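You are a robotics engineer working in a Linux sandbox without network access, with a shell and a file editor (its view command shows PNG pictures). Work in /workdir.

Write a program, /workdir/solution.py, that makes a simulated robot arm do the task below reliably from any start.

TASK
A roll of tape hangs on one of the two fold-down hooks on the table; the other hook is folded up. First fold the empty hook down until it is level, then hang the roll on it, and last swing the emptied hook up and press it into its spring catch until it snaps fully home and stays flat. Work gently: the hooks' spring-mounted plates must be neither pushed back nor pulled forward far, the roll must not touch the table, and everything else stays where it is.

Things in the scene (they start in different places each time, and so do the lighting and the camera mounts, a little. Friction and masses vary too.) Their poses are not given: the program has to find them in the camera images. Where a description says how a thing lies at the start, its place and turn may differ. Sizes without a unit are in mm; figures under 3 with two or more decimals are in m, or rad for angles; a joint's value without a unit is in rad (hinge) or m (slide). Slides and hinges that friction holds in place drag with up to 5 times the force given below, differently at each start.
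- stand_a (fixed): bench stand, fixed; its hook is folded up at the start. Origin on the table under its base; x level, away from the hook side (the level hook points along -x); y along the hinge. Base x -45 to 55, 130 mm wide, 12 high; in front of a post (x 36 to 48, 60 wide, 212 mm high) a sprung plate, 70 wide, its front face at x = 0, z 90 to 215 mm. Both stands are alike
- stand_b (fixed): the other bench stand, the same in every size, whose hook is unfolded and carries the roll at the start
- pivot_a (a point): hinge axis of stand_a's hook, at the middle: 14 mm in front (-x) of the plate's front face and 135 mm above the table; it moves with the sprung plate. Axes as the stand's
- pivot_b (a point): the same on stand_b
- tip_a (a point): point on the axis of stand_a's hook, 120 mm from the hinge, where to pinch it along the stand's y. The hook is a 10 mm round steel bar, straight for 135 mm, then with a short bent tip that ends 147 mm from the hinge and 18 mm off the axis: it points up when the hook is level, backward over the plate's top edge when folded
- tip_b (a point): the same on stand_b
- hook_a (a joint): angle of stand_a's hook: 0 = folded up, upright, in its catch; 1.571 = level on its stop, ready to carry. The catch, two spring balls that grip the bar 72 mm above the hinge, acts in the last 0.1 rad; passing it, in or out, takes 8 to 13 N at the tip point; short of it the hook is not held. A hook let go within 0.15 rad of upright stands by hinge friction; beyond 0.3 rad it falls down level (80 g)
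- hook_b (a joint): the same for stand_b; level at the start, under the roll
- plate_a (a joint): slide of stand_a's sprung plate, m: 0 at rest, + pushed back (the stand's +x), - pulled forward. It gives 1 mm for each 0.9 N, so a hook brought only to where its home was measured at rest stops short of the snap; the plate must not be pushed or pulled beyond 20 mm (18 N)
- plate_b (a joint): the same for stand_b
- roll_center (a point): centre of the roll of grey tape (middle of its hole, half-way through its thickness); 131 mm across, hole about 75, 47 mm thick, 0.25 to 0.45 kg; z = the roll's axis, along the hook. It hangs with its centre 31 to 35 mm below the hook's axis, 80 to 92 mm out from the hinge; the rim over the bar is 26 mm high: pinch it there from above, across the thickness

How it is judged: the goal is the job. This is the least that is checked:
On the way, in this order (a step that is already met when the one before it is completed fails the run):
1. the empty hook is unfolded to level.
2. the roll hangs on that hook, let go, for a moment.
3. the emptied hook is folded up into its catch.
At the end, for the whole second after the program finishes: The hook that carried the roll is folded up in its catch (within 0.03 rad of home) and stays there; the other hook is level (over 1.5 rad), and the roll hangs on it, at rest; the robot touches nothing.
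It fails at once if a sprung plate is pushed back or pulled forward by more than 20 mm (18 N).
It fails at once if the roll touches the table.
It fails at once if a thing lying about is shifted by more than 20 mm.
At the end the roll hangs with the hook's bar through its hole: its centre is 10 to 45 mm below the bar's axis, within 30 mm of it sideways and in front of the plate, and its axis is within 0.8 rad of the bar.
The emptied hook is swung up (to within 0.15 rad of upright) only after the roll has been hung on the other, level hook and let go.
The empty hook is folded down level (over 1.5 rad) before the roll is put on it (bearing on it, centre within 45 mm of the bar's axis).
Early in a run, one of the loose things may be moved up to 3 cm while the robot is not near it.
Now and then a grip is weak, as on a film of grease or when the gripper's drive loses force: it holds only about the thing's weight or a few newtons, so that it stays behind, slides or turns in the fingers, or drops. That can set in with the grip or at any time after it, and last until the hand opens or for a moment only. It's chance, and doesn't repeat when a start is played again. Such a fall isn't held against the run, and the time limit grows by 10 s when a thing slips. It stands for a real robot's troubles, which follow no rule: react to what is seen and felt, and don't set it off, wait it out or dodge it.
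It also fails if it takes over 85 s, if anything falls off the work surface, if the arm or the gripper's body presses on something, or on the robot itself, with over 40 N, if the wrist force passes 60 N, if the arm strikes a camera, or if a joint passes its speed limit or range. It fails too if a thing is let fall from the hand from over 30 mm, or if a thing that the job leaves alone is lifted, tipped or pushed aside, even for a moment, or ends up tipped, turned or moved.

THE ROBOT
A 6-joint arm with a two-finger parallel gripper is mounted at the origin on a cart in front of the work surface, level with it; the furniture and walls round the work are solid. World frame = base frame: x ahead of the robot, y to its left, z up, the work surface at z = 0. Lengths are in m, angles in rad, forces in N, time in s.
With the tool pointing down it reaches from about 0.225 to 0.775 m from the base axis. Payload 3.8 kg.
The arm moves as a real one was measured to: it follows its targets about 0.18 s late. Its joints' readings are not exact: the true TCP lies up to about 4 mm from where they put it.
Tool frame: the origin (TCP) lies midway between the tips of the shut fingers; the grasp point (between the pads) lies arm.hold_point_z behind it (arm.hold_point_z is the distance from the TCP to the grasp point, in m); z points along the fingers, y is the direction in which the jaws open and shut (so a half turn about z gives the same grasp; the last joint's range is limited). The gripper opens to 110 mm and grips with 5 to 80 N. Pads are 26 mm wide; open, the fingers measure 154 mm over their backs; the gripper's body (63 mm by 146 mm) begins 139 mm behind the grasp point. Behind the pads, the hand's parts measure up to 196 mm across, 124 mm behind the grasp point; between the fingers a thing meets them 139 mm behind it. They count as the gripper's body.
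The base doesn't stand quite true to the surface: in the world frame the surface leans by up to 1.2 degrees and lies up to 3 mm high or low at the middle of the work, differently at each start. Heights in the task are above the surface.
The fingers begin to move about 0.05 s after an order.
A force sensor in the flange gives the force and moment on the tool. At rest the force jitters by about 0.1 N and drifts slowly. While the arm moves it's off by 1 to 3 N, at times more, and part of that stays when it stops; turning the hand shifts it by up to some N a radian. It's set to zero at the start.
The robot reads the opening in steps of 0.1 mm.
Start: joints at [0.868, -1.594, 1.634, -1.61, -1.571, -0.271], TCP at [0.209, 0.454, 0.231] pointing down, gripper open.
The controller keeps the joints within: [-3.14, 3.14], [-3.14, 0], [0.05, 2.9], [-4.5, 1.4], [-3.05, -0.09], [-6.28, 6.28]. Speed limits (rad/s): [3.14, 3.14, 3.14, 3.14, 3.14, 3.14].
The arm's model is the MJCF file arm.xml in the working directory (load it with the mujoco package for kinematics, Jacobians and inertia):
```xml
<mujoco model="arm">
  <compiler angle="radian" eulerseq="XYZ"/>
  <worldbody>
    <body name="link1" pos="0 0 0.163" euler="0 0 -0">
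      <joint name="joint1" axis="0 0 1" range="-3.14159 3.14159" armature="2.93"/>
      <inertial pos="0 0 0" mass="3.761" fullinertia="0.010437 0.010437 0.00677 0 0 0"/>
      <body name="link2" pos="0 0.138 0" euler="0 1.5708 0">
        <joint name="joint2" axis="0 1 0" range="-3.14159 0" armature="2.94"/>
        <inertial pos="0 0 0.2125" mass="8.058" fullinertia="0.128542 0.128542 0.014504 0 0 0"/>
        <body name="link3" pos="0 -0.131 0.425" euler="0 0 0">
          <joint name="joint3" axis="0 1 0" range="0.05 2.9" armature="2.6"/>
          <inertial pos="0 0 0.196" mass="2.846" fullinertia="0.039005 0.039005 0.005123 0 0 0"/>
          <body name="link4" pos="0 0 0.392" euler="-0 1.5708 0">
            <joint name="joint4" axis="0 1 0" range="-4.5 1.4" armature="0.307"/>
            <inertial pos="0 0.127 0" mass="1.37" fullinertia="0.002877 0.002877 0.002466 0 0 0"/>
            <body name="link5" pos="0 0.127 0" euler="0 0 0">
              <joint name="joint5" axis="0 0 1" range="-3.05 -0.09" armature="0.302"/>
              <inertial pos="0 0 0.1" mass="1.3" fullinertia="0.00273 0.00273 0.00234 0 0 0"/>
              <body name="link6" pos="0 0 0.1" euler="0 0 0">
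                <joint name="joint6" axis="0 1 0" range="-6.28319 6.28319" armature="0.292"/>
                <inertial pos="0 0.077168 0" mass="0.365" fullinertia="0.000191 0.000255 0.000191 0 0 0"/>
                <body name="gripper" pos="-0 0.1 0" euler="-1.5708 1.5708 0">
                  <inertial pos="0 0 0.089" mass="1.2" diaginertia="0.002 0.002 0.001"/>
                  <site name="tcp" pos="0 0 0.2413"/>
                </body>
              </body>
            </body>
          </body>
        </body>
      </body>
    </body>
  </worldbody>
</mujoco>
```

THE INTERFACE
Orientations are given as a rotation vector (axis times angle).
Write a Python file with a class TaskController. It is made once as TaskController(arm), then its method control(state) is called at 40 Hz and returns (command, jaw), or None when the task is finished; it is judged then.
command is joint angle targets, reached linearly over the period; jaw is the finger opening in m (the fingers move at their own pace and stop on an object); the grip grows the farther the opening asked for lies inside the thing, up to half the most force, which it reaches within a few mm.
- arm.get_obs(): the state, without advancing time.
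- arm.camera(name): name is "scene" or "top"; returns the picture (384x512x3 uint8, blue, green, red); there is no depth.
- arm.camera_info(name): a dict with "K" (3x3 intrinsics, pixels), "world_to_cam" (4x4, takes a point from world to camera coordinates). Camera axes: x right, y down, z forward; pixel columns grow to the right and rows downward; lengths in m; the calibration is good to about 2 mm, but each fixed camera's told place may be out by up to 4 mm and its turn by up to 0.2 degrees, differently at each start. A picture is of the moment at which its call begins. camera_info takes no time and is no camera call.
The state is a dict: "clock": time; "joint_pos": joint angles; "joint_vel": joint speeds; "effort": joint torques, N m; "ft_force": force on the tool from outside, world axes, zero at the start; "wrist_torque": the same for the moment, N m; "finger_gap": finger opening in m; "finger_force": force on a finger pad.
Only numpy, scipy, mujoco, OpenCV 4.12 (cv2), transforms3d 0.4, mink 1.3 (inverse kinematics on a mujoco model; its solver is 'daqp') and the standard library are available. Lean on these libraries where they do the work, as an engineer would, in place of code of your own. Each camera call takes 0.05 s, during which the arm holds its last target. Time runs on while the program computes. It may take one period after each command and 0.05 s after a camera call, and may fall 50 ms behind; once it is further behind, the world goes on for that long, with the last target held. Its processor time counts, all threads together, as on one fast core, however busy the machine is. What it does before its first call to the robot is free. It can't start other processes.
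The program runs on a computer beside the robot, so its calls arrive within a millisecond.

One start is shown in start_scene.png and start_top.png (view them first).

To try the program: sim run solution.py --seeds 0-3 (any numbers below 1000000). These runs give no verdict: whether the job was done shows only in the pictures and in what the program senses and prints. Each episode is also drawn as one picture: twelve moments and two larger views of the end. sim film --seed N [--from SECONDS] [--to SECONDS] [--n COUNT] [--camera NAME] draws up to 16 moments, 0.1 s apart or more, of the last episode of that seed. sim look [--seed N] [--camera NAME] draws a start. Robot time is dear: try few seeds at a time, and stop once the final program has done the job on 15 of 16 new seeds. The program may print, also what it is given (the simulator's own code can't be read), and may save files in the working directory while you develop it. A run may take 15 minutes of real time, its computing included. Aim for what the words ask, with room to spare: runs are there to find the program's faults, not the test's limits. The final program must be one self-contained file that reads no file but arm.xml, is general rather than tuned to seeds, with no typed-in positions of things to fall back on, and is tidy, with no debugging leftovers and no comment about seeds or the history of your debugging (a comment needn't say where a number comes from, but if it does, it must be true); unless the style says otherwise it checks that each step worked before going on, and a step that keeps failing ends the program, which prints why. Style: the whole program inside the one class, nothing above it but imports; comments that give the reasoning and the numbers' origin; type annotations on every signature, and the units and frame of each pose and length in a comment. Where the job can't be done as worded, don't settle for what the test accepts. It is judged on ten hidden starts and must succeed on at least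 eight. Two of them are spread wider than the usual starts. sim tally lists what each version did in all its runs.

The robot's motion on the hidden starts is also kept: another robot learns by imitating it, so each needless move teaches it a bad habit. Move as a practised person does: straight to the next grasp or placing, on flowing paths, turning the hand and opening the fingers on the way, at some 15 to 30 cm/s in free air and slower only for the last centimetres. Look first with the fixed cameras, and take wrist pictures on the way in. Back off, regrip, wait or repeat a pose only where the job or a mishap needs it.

View /workdir/start_scene.png

View /workdir/start_top.png

```bash
cd /workdir; ls -la; sim --help; cat arm.xml | head -5; nproc; python -V
```

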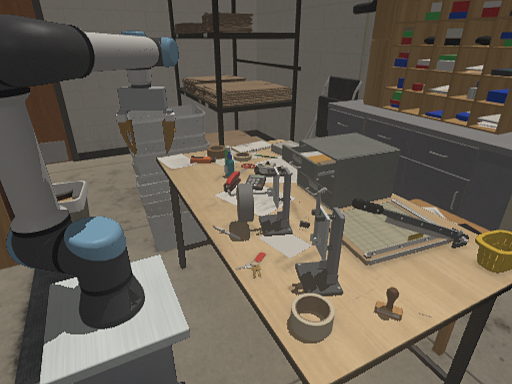

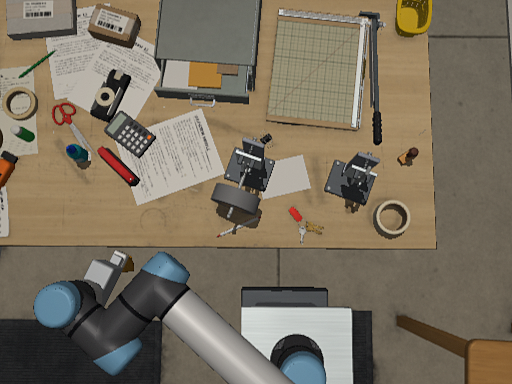

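```text
total 592
drwxr-xr-x  3 agent agent   4096 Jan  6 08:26 .
drwxr-xr-x 23 root  root    4096 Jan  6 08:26 ..
-rw-r--r--  1 agent agent   1907 Jan  1  1970 arm.xml
drwxr-xr-x  2 agent agent   4096 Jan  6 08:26 pics
-rw-r--r--  1 agent agent 287189 Jan  1  1970 start_scene.png
-rw-r--r--  1 agent agent 295964 Jan  1  1970 start_top.png
usage: sim [-h] {run,look,film,tally} ...

positional arguments:
  {run,look,film,tally}

options:
  -h, --help            show this help message and exit
<mujoco model="arm">
  <compiler angle="radian" eulerseq="XYZ"/>
  <worldbody>
    <body name="link1" pos="0 0 0.163" euler="0 0 -0">
      <joint name="joint1" axis="0 0 1" range="-3.14159 3.14159" armature="2.93"/>
4
Python 3.13.15
```

```bash
cd /workdir; ls pics; for c in run look film tally; do sim $c --help; done; python -c "
import cv2
for n,(x0,y0,x1,y1) in dict(scene=(200,150,380,310),top=(200,120,400,250)).items():
    im=cv2.imread(f'start_{n}.png'); cv2.imwrite(f'/tmp/z_{n}.png',cv2.resize(im[y0:y1,x0:x1],None,fx=6,fy=6,interpolation=cv2.INTER_CUBIC))
"; pip list 2>/dev/null
```

View /tmp/z_scene.png

View /tmp/z_top.png

```text
usage: sim run [-h] [--seeds SEEDS] [--film] program

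positional arguments:
  program

options:
  -h, --help     show this help message and exit
  --seeds SEEDS
  --film
usage: sim look [-h] [--seed SEED] [--camera CAMERA]

options:
  -h, --help       show this help message and exit
  --seed SEED
  --camera CAMERA
usage: sim film [-h] [--seed SEED] [--from START] [--to STOP] [--n N]
                [--camera CAMERA]

options:
  -h, --help       show this help message and exit
  --seed SEED
  --from START
  --to STOP
  --n N
  --camera CAMERA
usage: sim tally [-h] [program]

positional arguments:
  program

options:
  -h, --help  show this help message and exit
```

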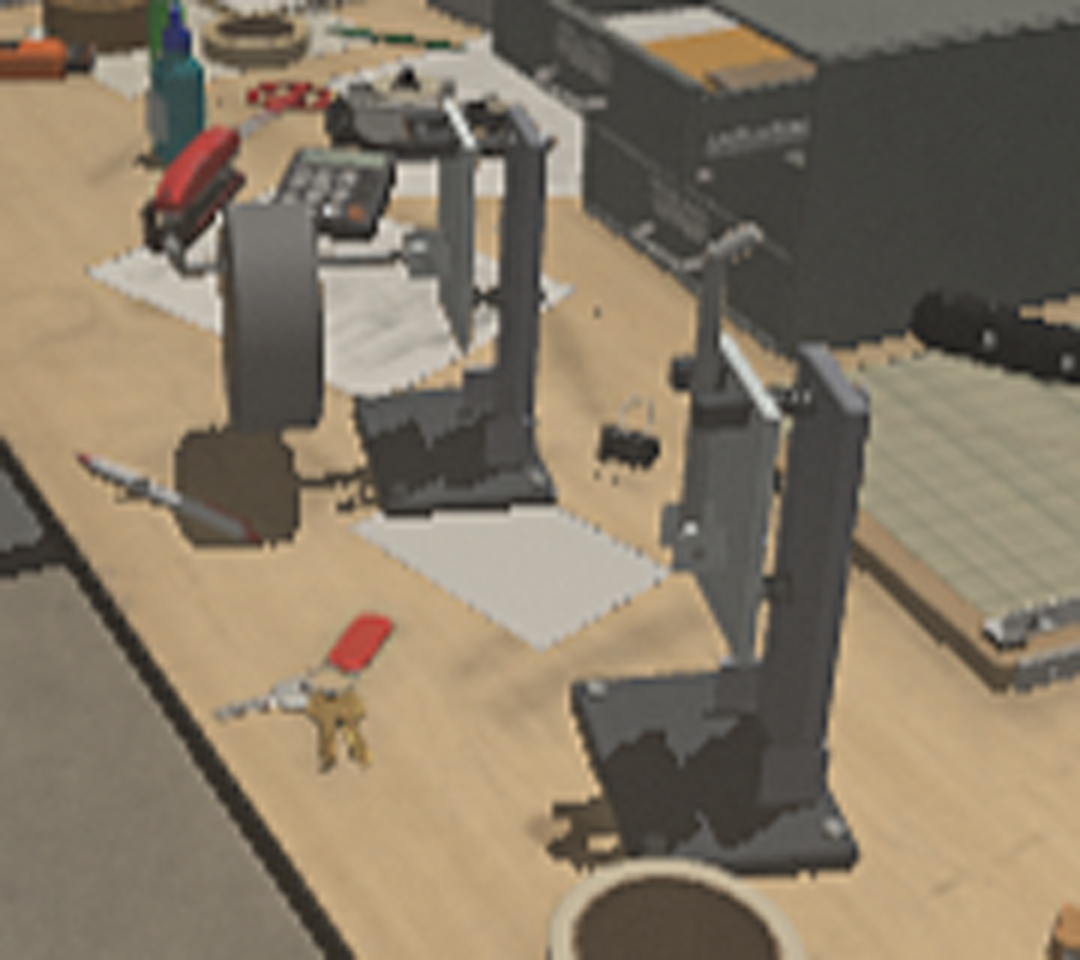

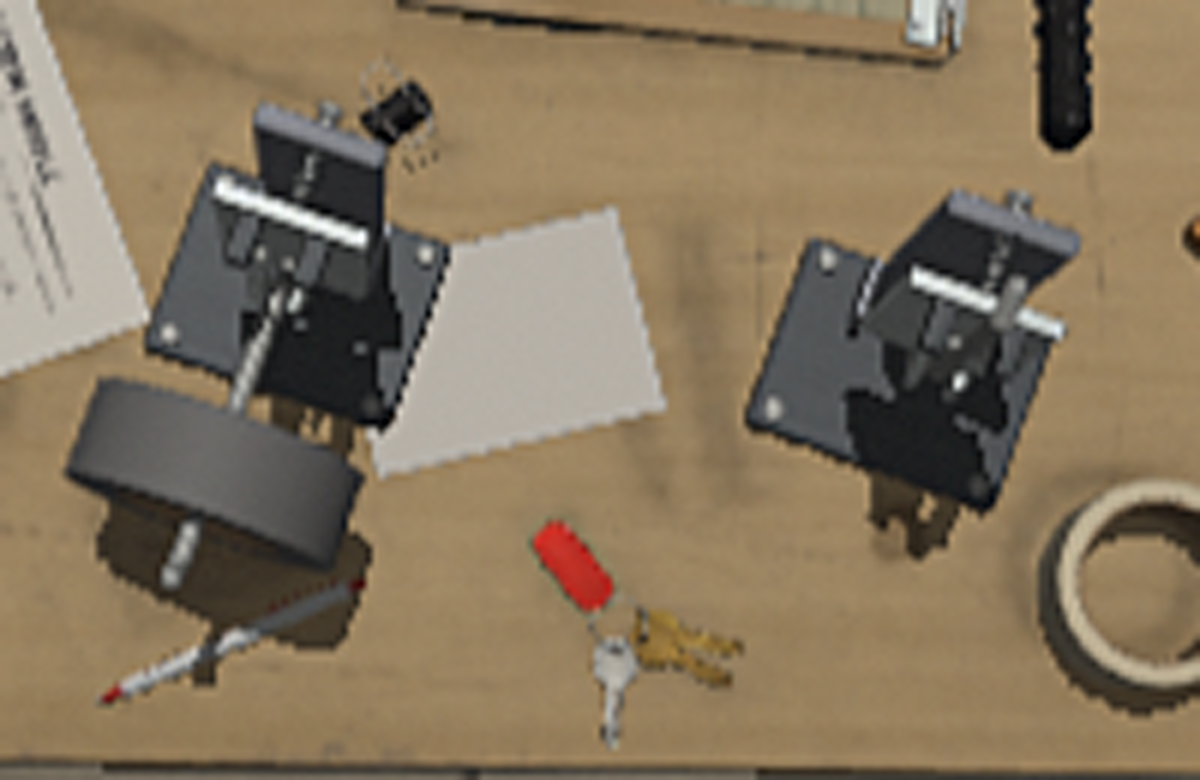

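```bash
cd /workdir; mkdir -p data; sim look --seed 1; sim look --seed 1 --camera top; ls pics
cat > grab.py <<'E'
import numpy as np, pickle, time, os
class TaskController:
    def __init__(self, arm):
        d={n:(arm.camera(n),arm.camera_info(n)) for n in ("top","scene")}
        d['obs']=arm.get_obs(); d['hp']=arm.hold_point_z
        k=len(os.listdir('data'))
        pickle.dump(d,open(f'data/s{k:03d}.pkl','wb'))
        print(k,d['hp'],d['obs'],d['top'][1],d['scene'][1],[a for a in dir(arm) if a[0]!='_'])
    def control(self,s): return None
E
time sim run grab.py --seeds 0-1; ls data pics
```

```text
picture: /workdir/pics/look_1.png
picture: /workdir/pics/look_2.png
look_1.png
look_2.png
seed 0: ran (1.4 s)
  peaks (forces smoothed over 0.04 s; joint_speed as a share of its limit): {'wrist_N': 0.02, 'joint_speed': 0.0}
  printed:
    1 0.0189 {'clock': 0.1, 'joint_pos': array([ 0.867696, -1.594296,  1.6338  , -1.610304, -1.5708  , -0.271296]), 'joint_vel': array([ 0.0015813 , -0.00072799,  0.00057089, -0.0011382 ,  0.00053046,
            0.00290563]), 'effort': array([-1.04402108e-01, -2.38879886e+01, -2.45303919e+01, -2.77020045e+00,
           -3.34354707e-02,  1.50332015e-02]), 'ft_force': array([-0.03334432, -0.20580121,  0.1161341 ]), 'wrist_torque': array([-0.00211875,  0.00513069, -0.00710022]), 'finger_force': 0.0, 'finger_gap': 0.11055899999999999} {'K': array([[504.20997172,   0.        , 256.64781485],
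           [  0.        , 504.20997172, 187.05752101],
           [  0.        ,   0.        ,   1.        ]]), 'world_to_cam': array([[ 0.00406226, -0.99995184, -0.00893347,  0.14454509],
           [-0.99151071, -0.00286662, -0.12999346,  0.48616187],
           [ 0.12996159,  0.0093857 , -0.99147461,  1.4172343 ],
           [ 0.        ,  0.        ,  0.        ,  1.        ]])} {'K': array([[320.23246891,   0.        , 254.64265354],
           [  0.        , 320.23246891, 190.06110646],
           [  0.        ,   0.        ,   1.        ]]), 'world_to_cam': array([[ 0.88862077, -0.45741073, -0.03359397, -0.33532808],
           [-0.21965103, -0.36013072, -0.90667485,  0.2897347 ],
           [ 0.40262459,  0.81306905, -0.42049038,  0.83224557],
           [ 0.        ,  0.        ,  0.        ,  1.        ]])} ['Unreachable', 'camera', 'camera_info', 'get_obs', 'hold_point_z']
seed 1: ran (1.4 s)
  peaks (forces smoothed over 0.04 s; joint_speed as a share of its limit): {'wrist_N': 0.02, 'joint_speed': 0.0}
  printed:
    0 0.0189 {'clock': 0.1, 'joint_pos': array([ 0.867696, -1.594296,  1.6338  , -1.610304, -1.5708  , -0.271308]), 'joint_vel': array([ 1.45245156e-04, -1.16779714e-04,  4.96675925e-05,  1.57214487e-03,
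            5.41374001e-04, -2.06035355e-04]), 'effort': array([-4.83089197e-01, -2.30184917e+01, -2.46068580e+01, -2.81706824e+00,
           -4.46061512e-03,  2.18931841e-02]), 'ft_force': array([ 0.34344027, -0.038348  ,  0.09665345]), 'wrist_torque': array([ 0.01053405,  0.00972931, -0.00537295]), 'finger_force': 0.0, 'finger_gap': 0.11055899999999999} {'K': array([[504.20997172,   0.        , 256.64781485],
           [  0.        , 504.20997172, 187.05752101],
           [  0.        ,   0.        ,   1.        ]]), 'world_to_cam': array([[-0.01917578, -0.99978896,  0.0073707 ,  0.13451084],
           [-0.99582908,  0.01844108, -0.08935528,  0.45036372],
           [ 0.0892005 , -0.00905342, -0.99597254,  1.43272167],
           [ 0.        ,  0.        ,  0.        ,  1.        ]])} {'K': array([[320.23246891,   0.        , 254.64265354],
           [  0.        , 320.23246891, 190.06110646],
           [  0.        ,   0.        ,   1.        ]]), 'world_to_cam': array([[ 0.88695829, -0.46154826, -0.01667898, -0.35895021],
           [-0.21606254, -0.38274841, -0.89823195,  0.30019989],
           [ 0.40819354,  0.80029798, -0.43920517,  0.81184724],
           [ 0.        ,  0.        ,  0.        ,  1.        ]])} ['Unreachable', 'camera', 'camera_info', 'get_obs', 'hold_point_z']
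2 run
data:
s000.pkl
s001.pkl

pics:
look_1.png
look_2.png

real	0m5.564s
user	0m0.024s
sys	0m0.012s
```

```bash
cd /workdir; rm data/*; cat > grab.py <<'E'
import numpy as np, pickle, hashlib
class TaskController:
    def __init__(self, arm):
        d={n:(arm.camera(n),arm.camera_info(n)) for n in ("top","scene")}
        k=hashlib.md5(d['top'][1]['world_to_cam'].tobytes()).hexdigest()[:8]
        pickle.dump(d,open(f'data/{k}.pkl','wb'))
        print('KEY',k)
    def control(self,s): return None
E
cat > grab.sh <<'E'
sim run grab.py --seeds $1 | awk '/^seed/{s=$2;sub(":","",s)} /KEY/{print s,$2}' | while read s k; do mv data/$k.pkl data/s$s.pkl; done
E
bash grab.sh 0-11; ls data
python -c "
import cv2,pickle,numpy as np
for n in ('top','scene'):
    ims=[pickle.load(open(f'data/s{i}.pkl','rb'))[n][0] for i in range(12)]
    cv2.imwrite(f'/tmp/m_{n}.png',np.vstack([np.hstack(ims[i*3:i*3+3]) for i in range(4)]))
"
```

View /tmp/m_top.png

View /tmp/m_scene.png

```text
s0.pkl
s1.pkl
s10.pkl
s11.pkl
s2.pkl
s3.pkl
s4.pkl
s5.pkl
s6.pkl
s7.pkl
s8.pkl
s9.pkl
```

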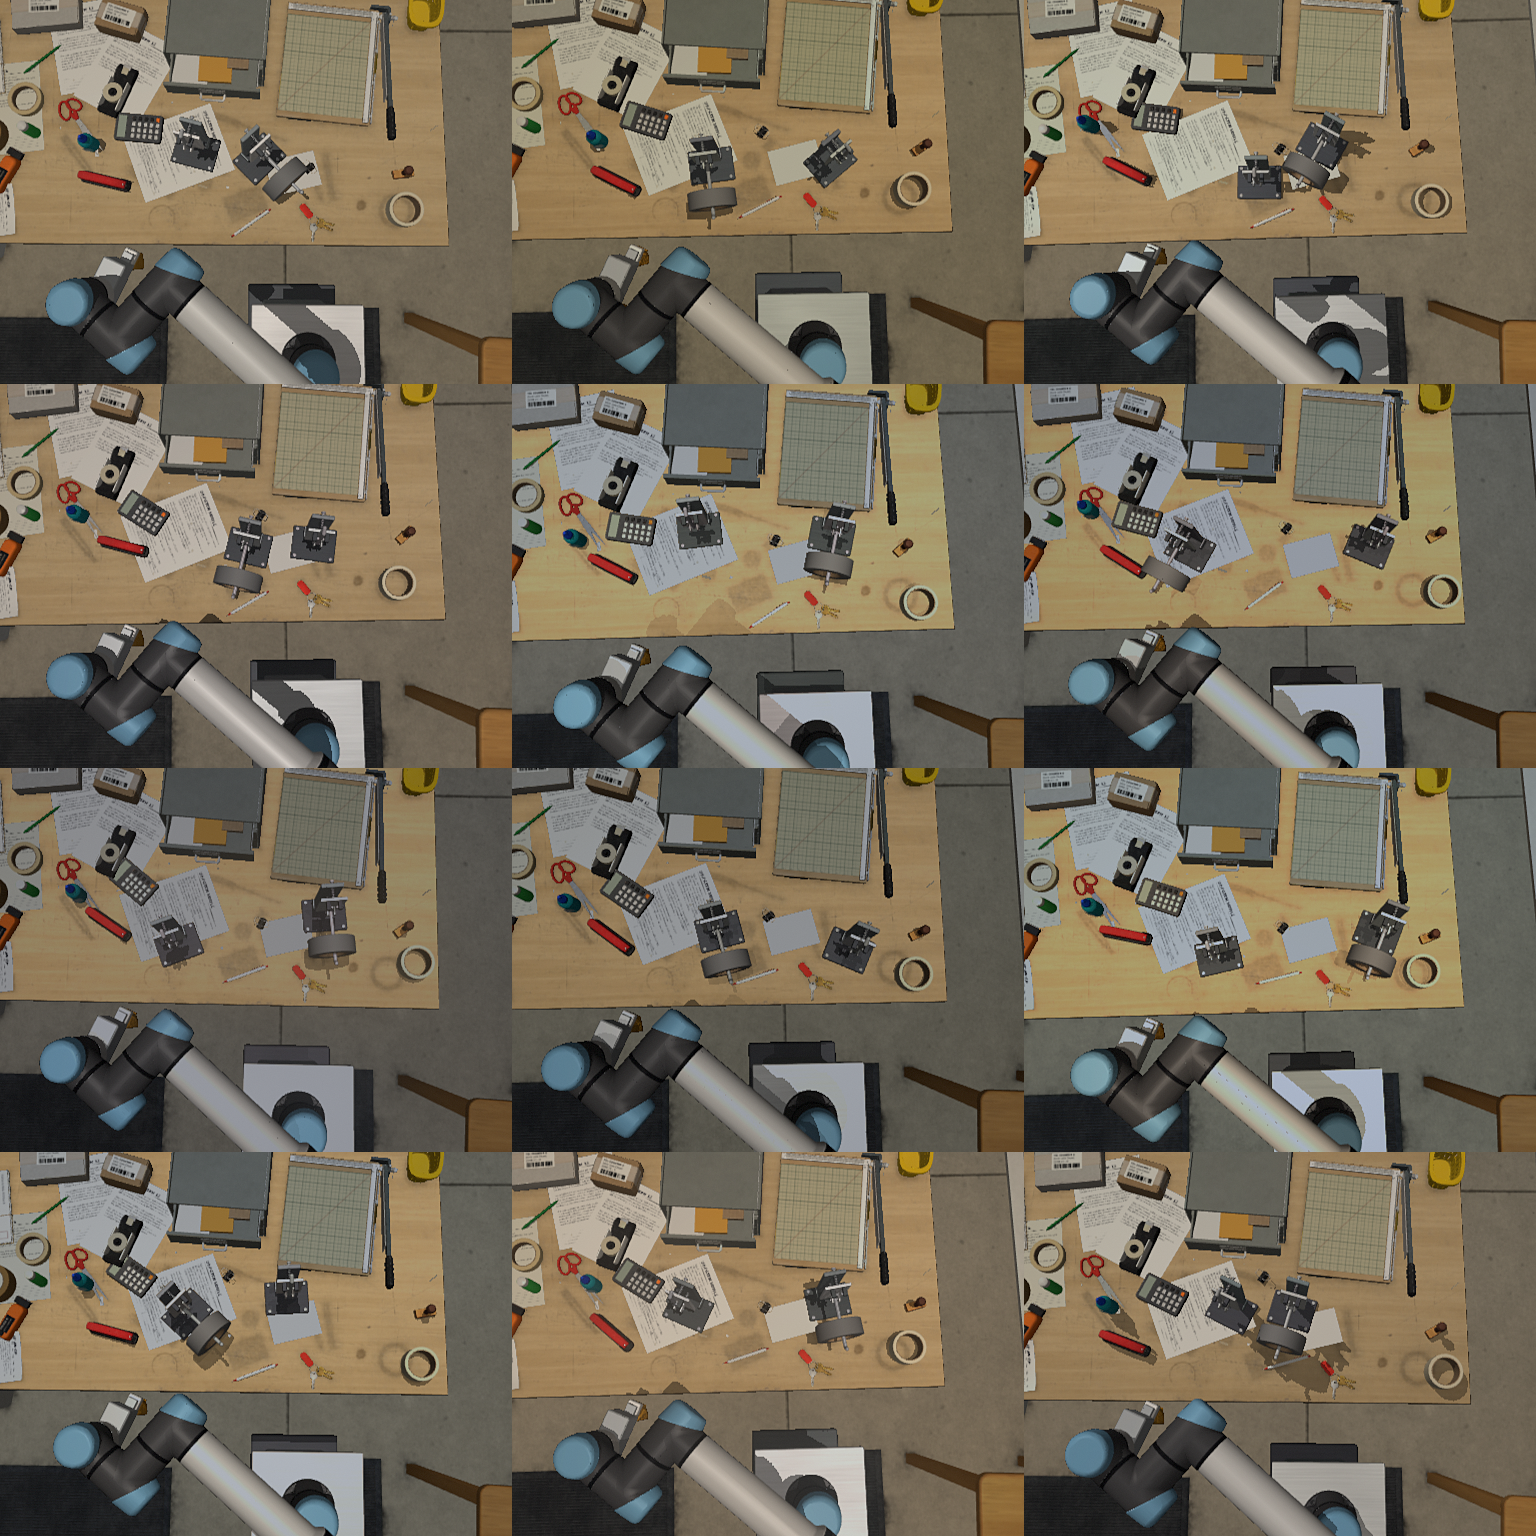

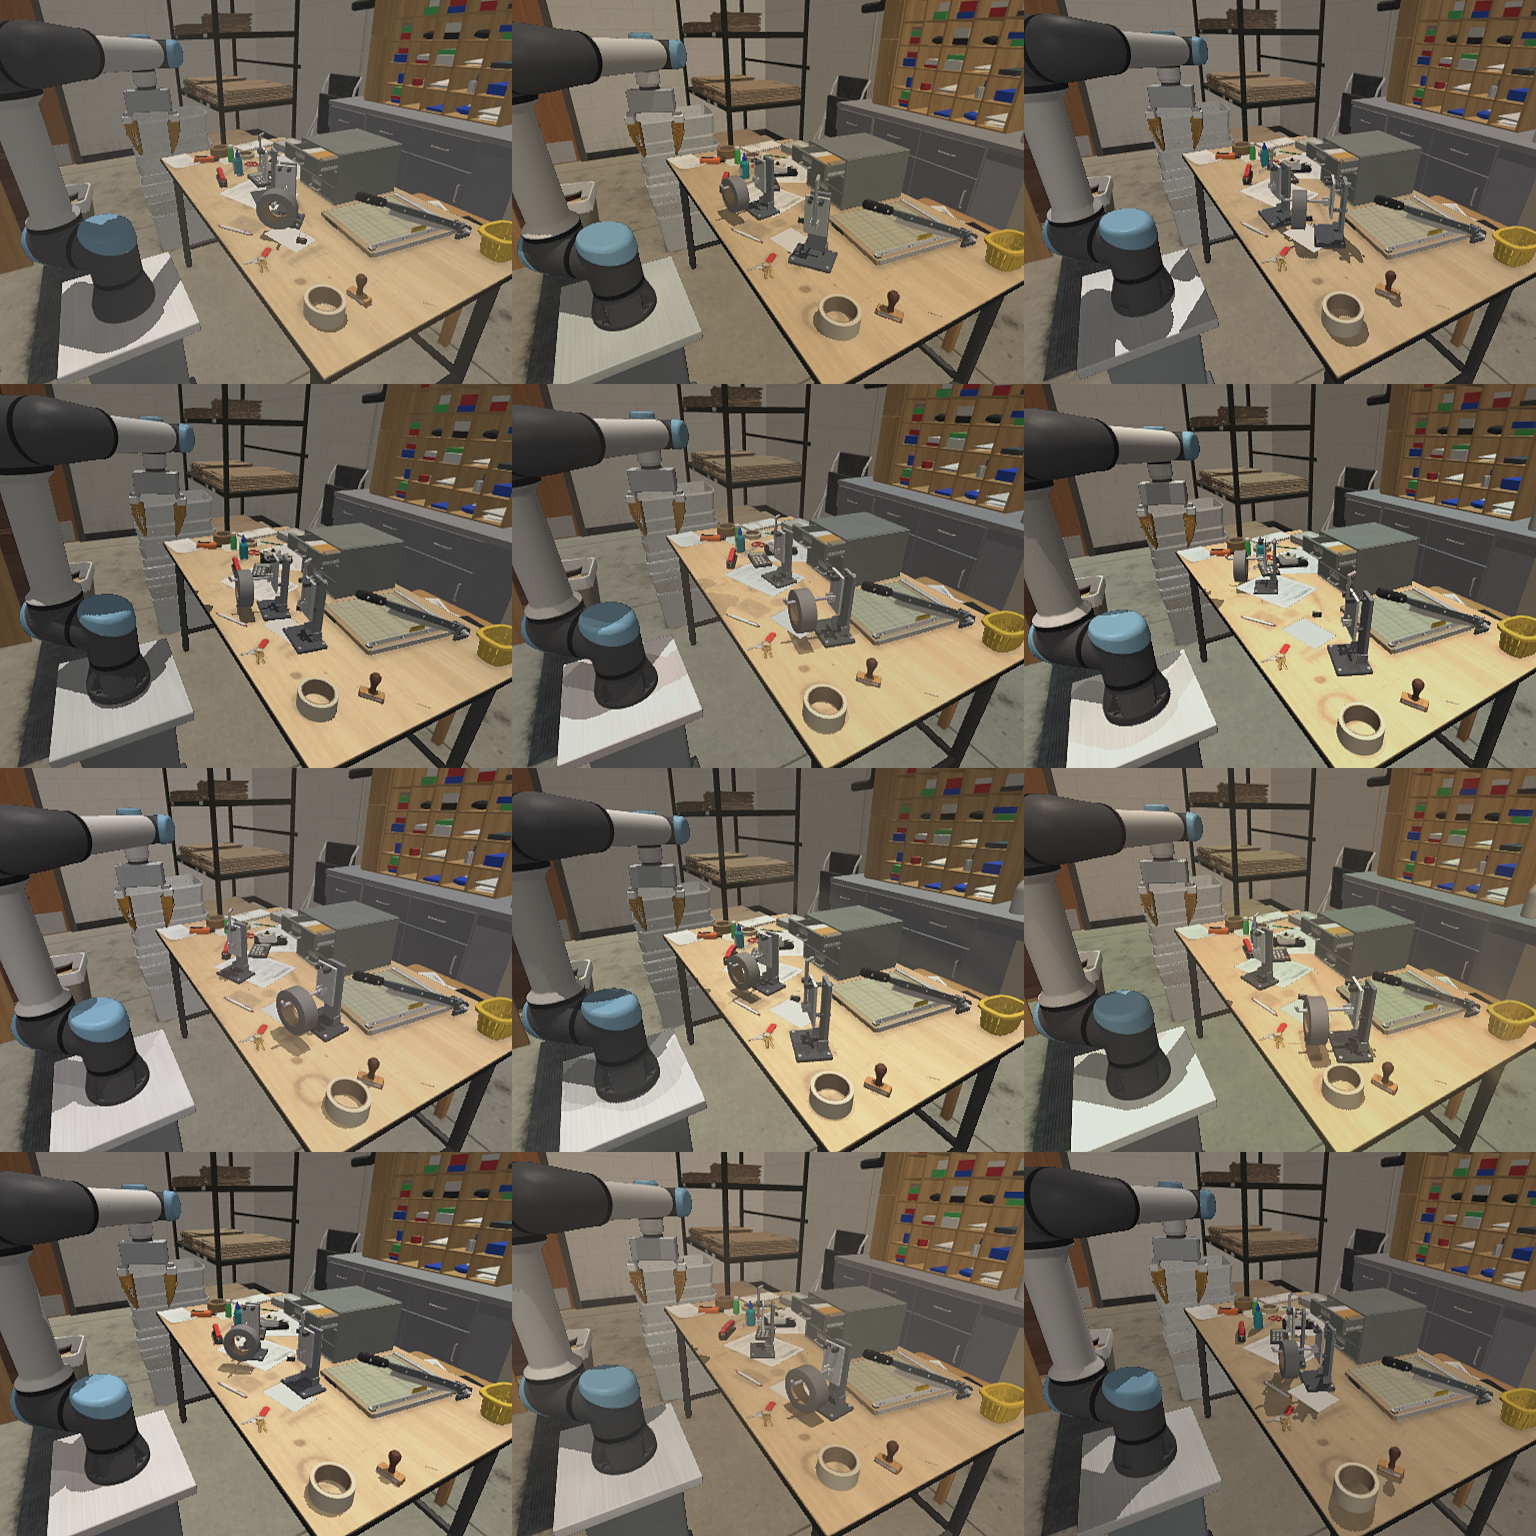

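```bash
cd /workdir; python -c "
import cv2,pickle,numpy as np
D=[pickle.load(open(f'data/s{i}.pkl','rb')) for i in range(12)]
ims=[cv2.resize(d['top'][0][100:240,120:390],None,fx=3,fy=3,interpolation=cv2.INTER_CUBIC) for d in D]
cv2.imwrite('/tmp/m_top.png',np.vstack([np.hstack(ims[i*2:i*2+2]) for i in range(4)]))
def z(i,x,y,w=80,h=110,f=7): return cv2.resize(D[i]['scene'][0][y:y+h,x:x+w],None,fx=f,fy=f,interpolation=cv2.INTER_CUBIC)
cv2.imwrite('/tmp/m_scene.png',np.vstack([np.hstack([z(1,262,168),z(7,262,188),z(6,272,175)]),np.hstack([z(8,272,185),z(5,285,185),z(10,268,170)])]))
for d in D[:3]:
  for n in ('top','scene'): print(n,np.linalg.inv(d[n][1]['world_to_cam'])[:3,3])
"
```

View /tmp/m_top.png

View /tmp/m_scene.png

```text
top [0.2972615  0.13263003 1.46964097]
scene [ 0.02653749 -0.7257134   0.60138142]
top [0.32326514 0.13914829 1.46620238]
scene [ 0.05184502 -0.70049152  0.62022971]
top [0.27827721 0.11030098 1.48917885]
scene [ 0.02015066 -0.72936301  0.60461059]
```

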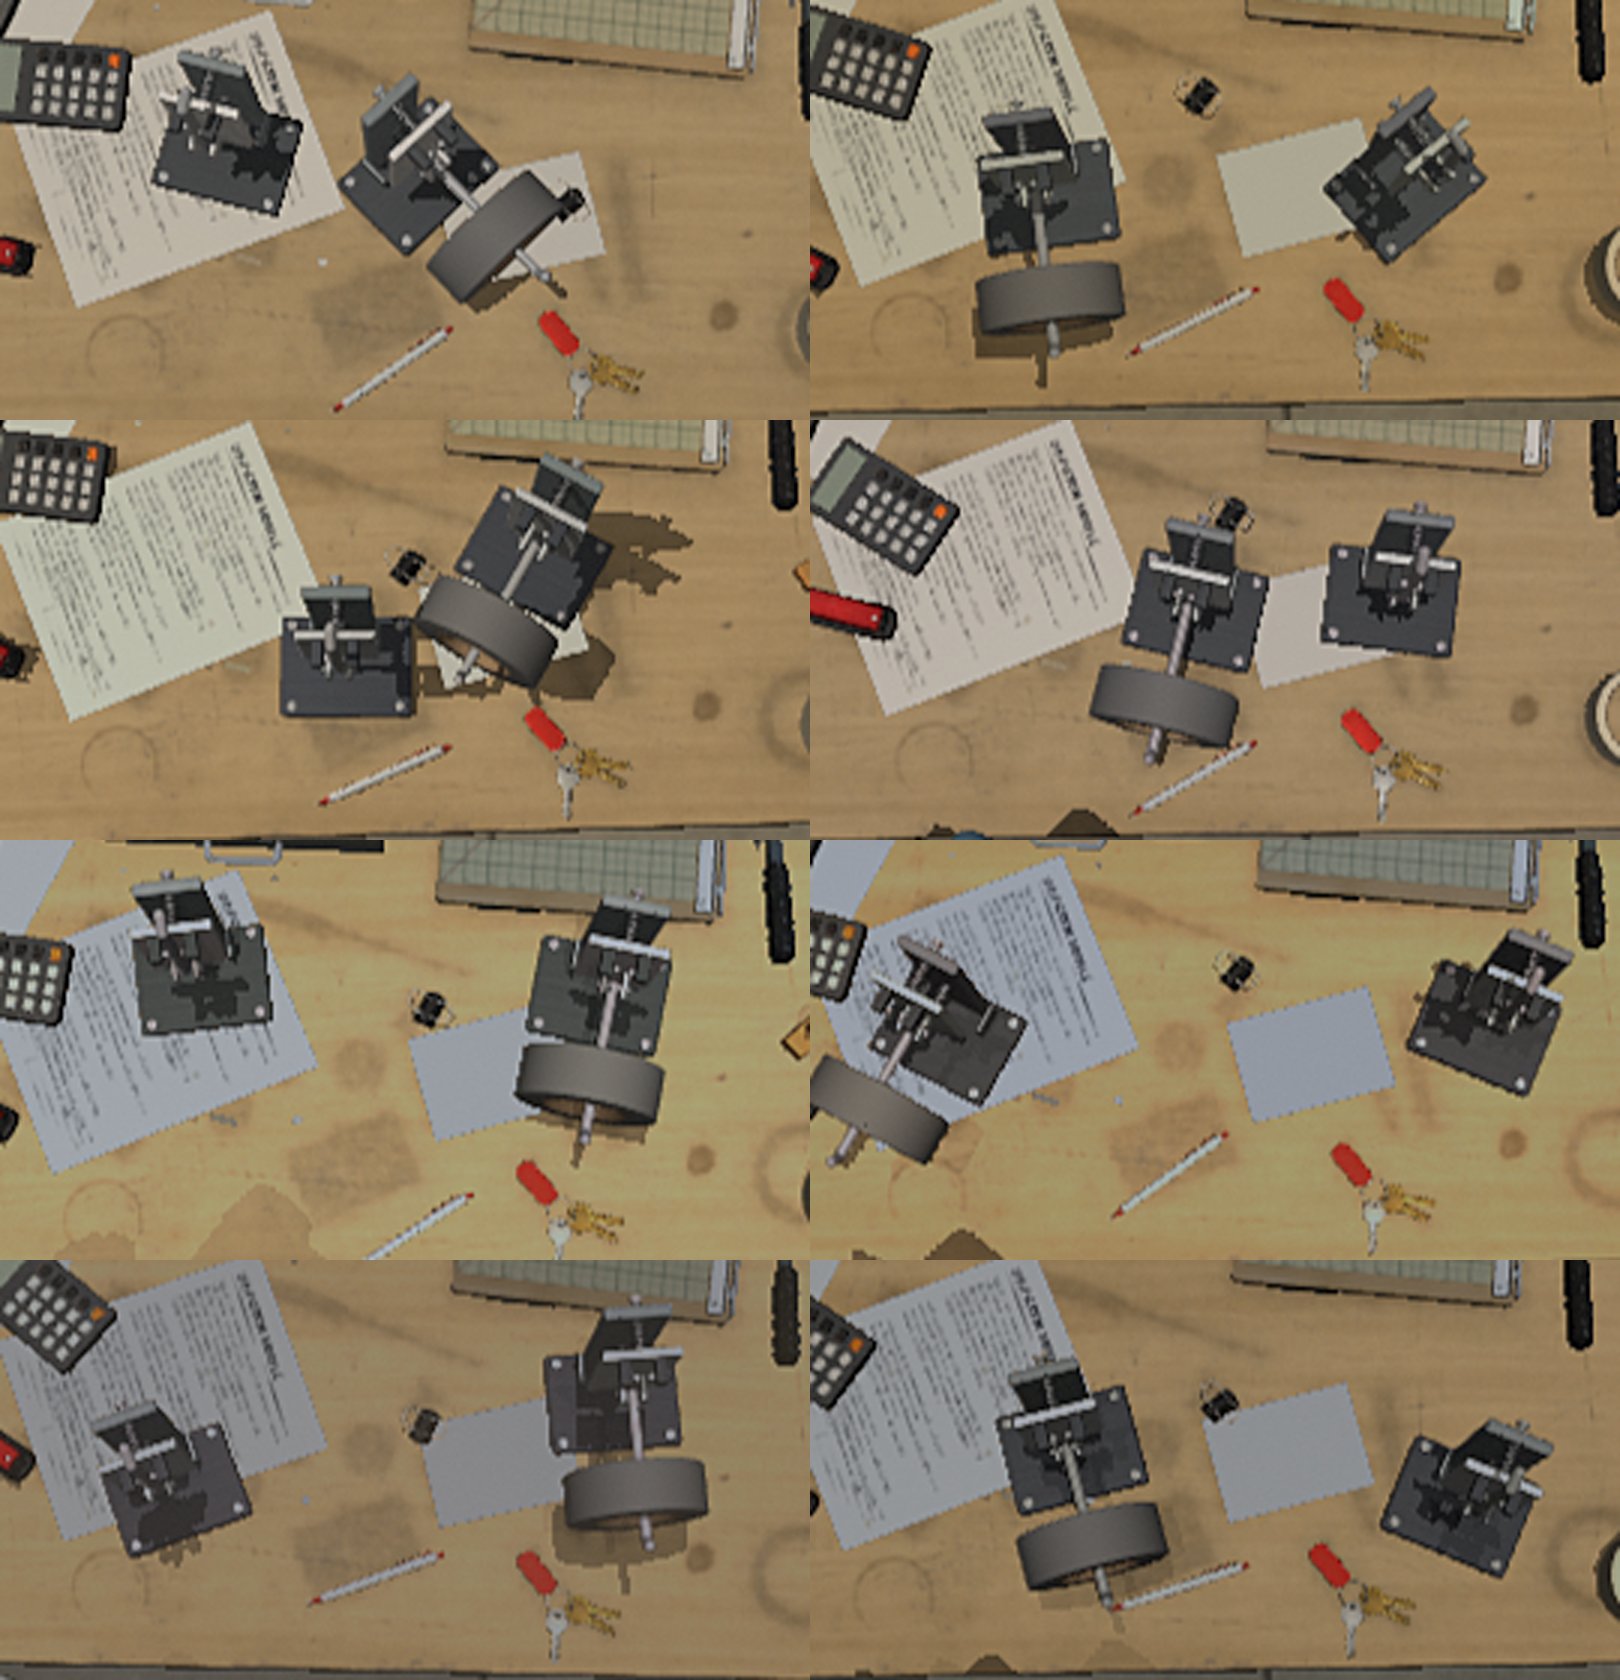

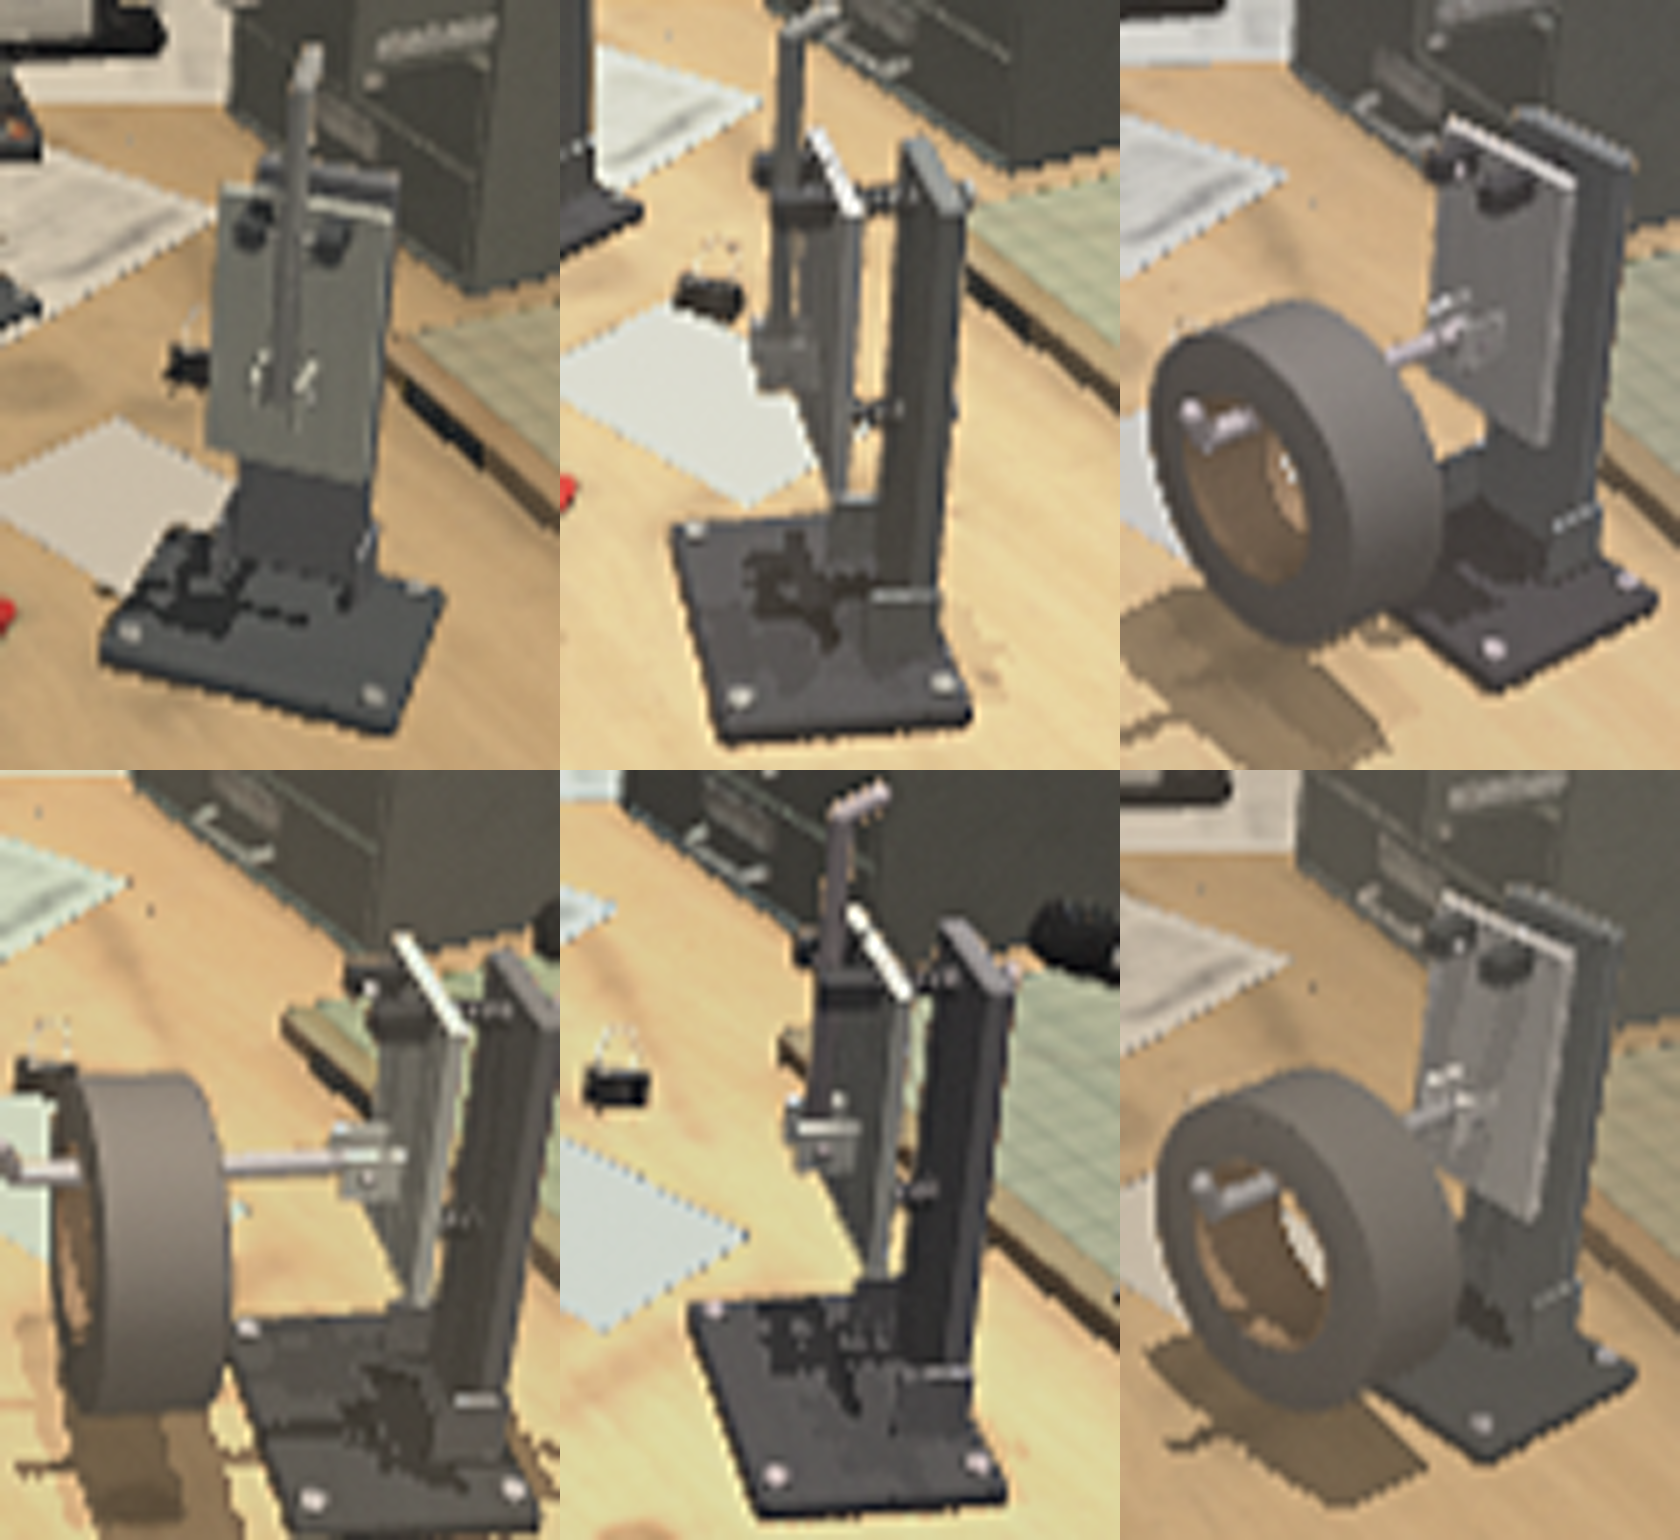

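```bash
cd /workdir; bash grab.sh 12-23 >/dev/null; cat > coarse.py <<'E'
import cv2,pickle,numpy as np,time,sys
cv2.setNumThreads(1)
def proj(cam,P):
    c=P@cam['world_to_cam'][:3,:3].T+cam['world_to_cam'][:3,3]
    return (c@cam['K'].T)[...,:2]/c[...,2:]
def coarse(img,cam):
    step=0.003
    xs=np.arange(0.25,0.85,step); ys=np.arange(-0.55,0.70,step)
    X,Y=np.meshgrid(xs,ys,indexing='ij')
    lg=np.log(img[...,2].astype(np.float32)+10)
    def layer(z):
        uv=proj(cam,np.stack([X,Y,np.full_like(X,z)],-1)).astype(np.float32)
        return cv2.remap(lg,uv[...,0],uv[...,1],cv2.INTER_LINEAR,borderMode=cv2.BORDER_REPLICATE)
    lo,hi=layer(0.010),layer(0.215)
    g=np.arange(-30,31)*step*1000
    GX,GY=np.meshgrid(g,g,indexing='ij')
    best=np.full(X.shape,-9.);by=np.zeros(X.shape);parts=np.zeros(X.shape+(4,))
    for yaw in np.radians(np.arange(-75,76,6)):
        x=GX*np.cos(yaw)+GY*np.sin(yaw); y=-GX*np.sin(yaw)+GY*np.cos(yaw)
        def box(x0,x1,y0,y1):
            k=np.clip(np.minimum(x-x0,x1-x)/3+.5,0,1)*np.clip(np.minimum(y-y0,y1-y)/3+.5,0,1)
            return (k/k.sum()).astype(np.float32)
        f=lambda im,k: cv2.filter2D(im,-1,k)
        a=f(lo,box(-45,30,67,76)-box(-42,30,45,62))
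        b=f(lo,box(-45,30,-76,-67)-box(-42,30,-62,-45))
        c=f(lo,box(-56,-47,-62,62)-box(-42,-25,-62,62))
        d=f(hi,box(0,6,-33,33)-.5*box(-12,-4,-30,30)-.5*box(10,18,-30,30))
        P=np.stack([a,b,c,d],-1)
        s=(np.minimum(a,.6)+np.minimum(b,.6)+np.minimum(c,.6))/3+np.minimum(d,.9)
        m=s>best; best[m]=s[m]; by[m]=yaw; parts[m]=P[m]
    out=[]
    for k in range(4):
        i=np.unravel_index(best.argmax(),best.shape)
        out.append((X[i],Y[i],by[i],best[i],*parts[i]))
        best[np.hypot(X-X[i],Y-Y[i])<0.1]=-9
    return np.array(out)
if __name__=='__main__':
    np.set_printoptions(precision=2,suppress=True,linewidth=200)
    for s in range(24):
        d=pickle.load(open(f'data/s{s}.pkl','rb')); t=time.time()
        o=coarse(*d['top']); print(s,round(time.time()-t,2),o[0],o[1],o[2,3:])
E
python coarse.py
```

```text
0 0.47 [0.57 0.14 0.79 1.5  0.67 0.94 0.88 0.94] [ 0.6   0.33 -0.26  1.26  0.74  1.14  0.69  0.66] [1.14 0.32 0.24 0.25 0.87]
1 0.45 [0.52 0.29 0.16 1.4  1.21 0.78 0.48 0.84] [0.73 0.45 1.2  1.27 0.64 0.32 0.18 0.91] [ 1.18 -0.    0.98  0.23  0.91]
2 0.48 [ 0.48  0.2  -0.05  1.5   0.7   0.79  0.61  0.92] [ 0.59  0.01 -0.58  1.43  0.7   0.97  0.38  0.93] [1.3  0.61 0.   0.59 0.98]
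3 0.47 [ 0.53  0.16 -0.26  1.5   0.68  0.86  0.61  0.99] [ 0.54 -0.03 -0.16  1.38  0.88  0.78  0.77  0.78] [ 1.14  0.62 -0.    0.13  0.9 ]
4 0.46 [0.62 0.32 0.05 1.41 0.62 0.73 0.44 0.87] [ 0.6  -0.06 -0.26  1.37  0.73  0.64  0.21  0.97] [1.19 0.42 0.02 0.53 0.87]
5 0.46 [ 0.55 -0.13 -0.47  1.5   0.87  0.76  0.6   0.91] [ 0.55  0.4  -0.58  1.17  0.31  0.7   0.49  0.7 ] [ 1.   -0.06  0.31  0.05  0.9 ]
6 0.44 [ 0.59 -0.07  0.16  1.24  0.57  0.65  0.33  0.74] [0.49 0.36 0.37 1.18 0.64 0.55 0.44 0.65] [0.92 0.05 0.68 0.43 0.56]
7 0.46 [0.53 0.25 0.26 1.5  0.67 0.74 0.7  1.14] [ 0.47 -0.12 -0.37  1.43  0.72  0.84  0.74  0.83] [1.13 0.57 0.02 0.56 0.74]
8 0.44 [ 0.54 -0.16 -0.37  1.41  0.82  0.68  0.32  0.97] [0.48 0.31 0.16 1.39 0.75 0.76 0.54 0.81] [1.18 0.04 0.95 0.2  1.01]
9 0.47 [0.61 0.07 0.05 1.5  0.78 0.76 0.62 0.9 ] [0.55 0.36 0.79 1.45 1.1  0.68 0.46 1.02] [0.99 0.11 0.59 0.   0.75]
10 0.48 [ 0.58 -0.07  0.16  1.33  0.89  0.79  0.41  0.79] [ 0.57  0.35 -0.47  1.03  0.55  0.73  0.55  0.46] [0.75 0.13 0.06 0.09 0.66]
11 0.46 [ 0.57  0.11 -0.26  1.47  0.76  1.17  0.5   0.99] [ 0.57  0.28 -0.47  1.33  0.64  0.77  0.91  0.73] [1.2  0.81 0.05 0.25 1.09]
12 0.46 [ 0.52  0.27 -0.16  1.5   0.82  0.63  0.59  1.01] [ 0.51 -0.16 -0.16  1.49  0.77  0.67  0.71  0.89] [0.96 0.4  0.58 0.04 0.62]
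13 0.45 [ 0.58  0.01 -0.47  1.29  0.61  0.55  0.6   0.71] [ 0.55  0.34 -0.16  1.28  0.58  0.7   0.5   0.72] [0.75 0.69 0.   0.53 0.38]
14 0.48 [0.52 0.37 0.47 1.42 1.04 1.07 0.66 0.82] [ 0.54 -0.    0.47  1.27  0.94  0.57  0.82  0.68] [1.15 0.02 1.02 0.14 0.94]
15 0.47 [ 0.6   0.03 -0.05  1.33  0.62  0.61  0.16  0.88] [ 0.62  0.26 -0.26  1.23  0.6   0.63  0.43  0.69] [0.66 0.24 0.43 0.32 0.33]
16 0.47 [ 0.57 -0.03 -0.05  1.5   0.78  0.66  0.77  0.91] [0.54 0.39 0.26 1.45 0.79 0.71 0.46 1.01] [1.02 0.49 0.04 0.62 0.64]
17 0.45 [ 0.58 -0.    0.16  1.39  0.67  0.73  0.74  0.79] [ 0.51  0.2  -0.47  1.24  0.61  0.69  0.57  0.65] [0.79 0.17 0.63 0.63 0.33]
18 0.44 [ 0.62 -0.04 -0.26  1.43  0.73  0.82  0.81  0.83] [ 0.61  0.33 -0.26  1.42  0.73  0.94  0.85  0.82] [ 1.27  0.8  -0.    0.74  0.87]
19 0.44 [ 0.55  0.01 -0.16  1.48  0.79  0.63  0.71  0.88] [0.59 0.34 0.37 1.28 0.65 0.66 0.16 0.83] [0.87 0.25 0.63 0.51 0.42]
20 0.47 [0.54 0.18 0.16 1.38 0.73 0.71 0.57 0.79] [ 0.54  0.01 -0.16  1.27  0.83  0.52  0.82  0.69] [ 1.09 -0.01  0.84  0.19  0.83]
21 0.49 [ 0.6   0.01 -0.37  1.4   0.68  0.58  0.31  0.99] [ 0.54  0.22 -0.26  1.19  0.7   0.58  0.4   0.66] [0.81 0.07 0.44 0.4  0.51]
22 0.48 [ 0.56  0.16 -0.26  1.49  0.71  0.62  0.57  0.9 ] [ 0.58 -0.01 -0.16  1.41  0.72  0.74  0.61  0.81] [1.02 0.58 0.01 0.04 0.81]
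23 0.47 [ 0.59  0.02 -0.37  1.43  0.77  0.49  0.53  0.89] [ 0.51  0.29 -0.37  1.41  0.88  0.51  0.71  0.83] [1.21 0.72 0.04 0.3  1.1 ]
```

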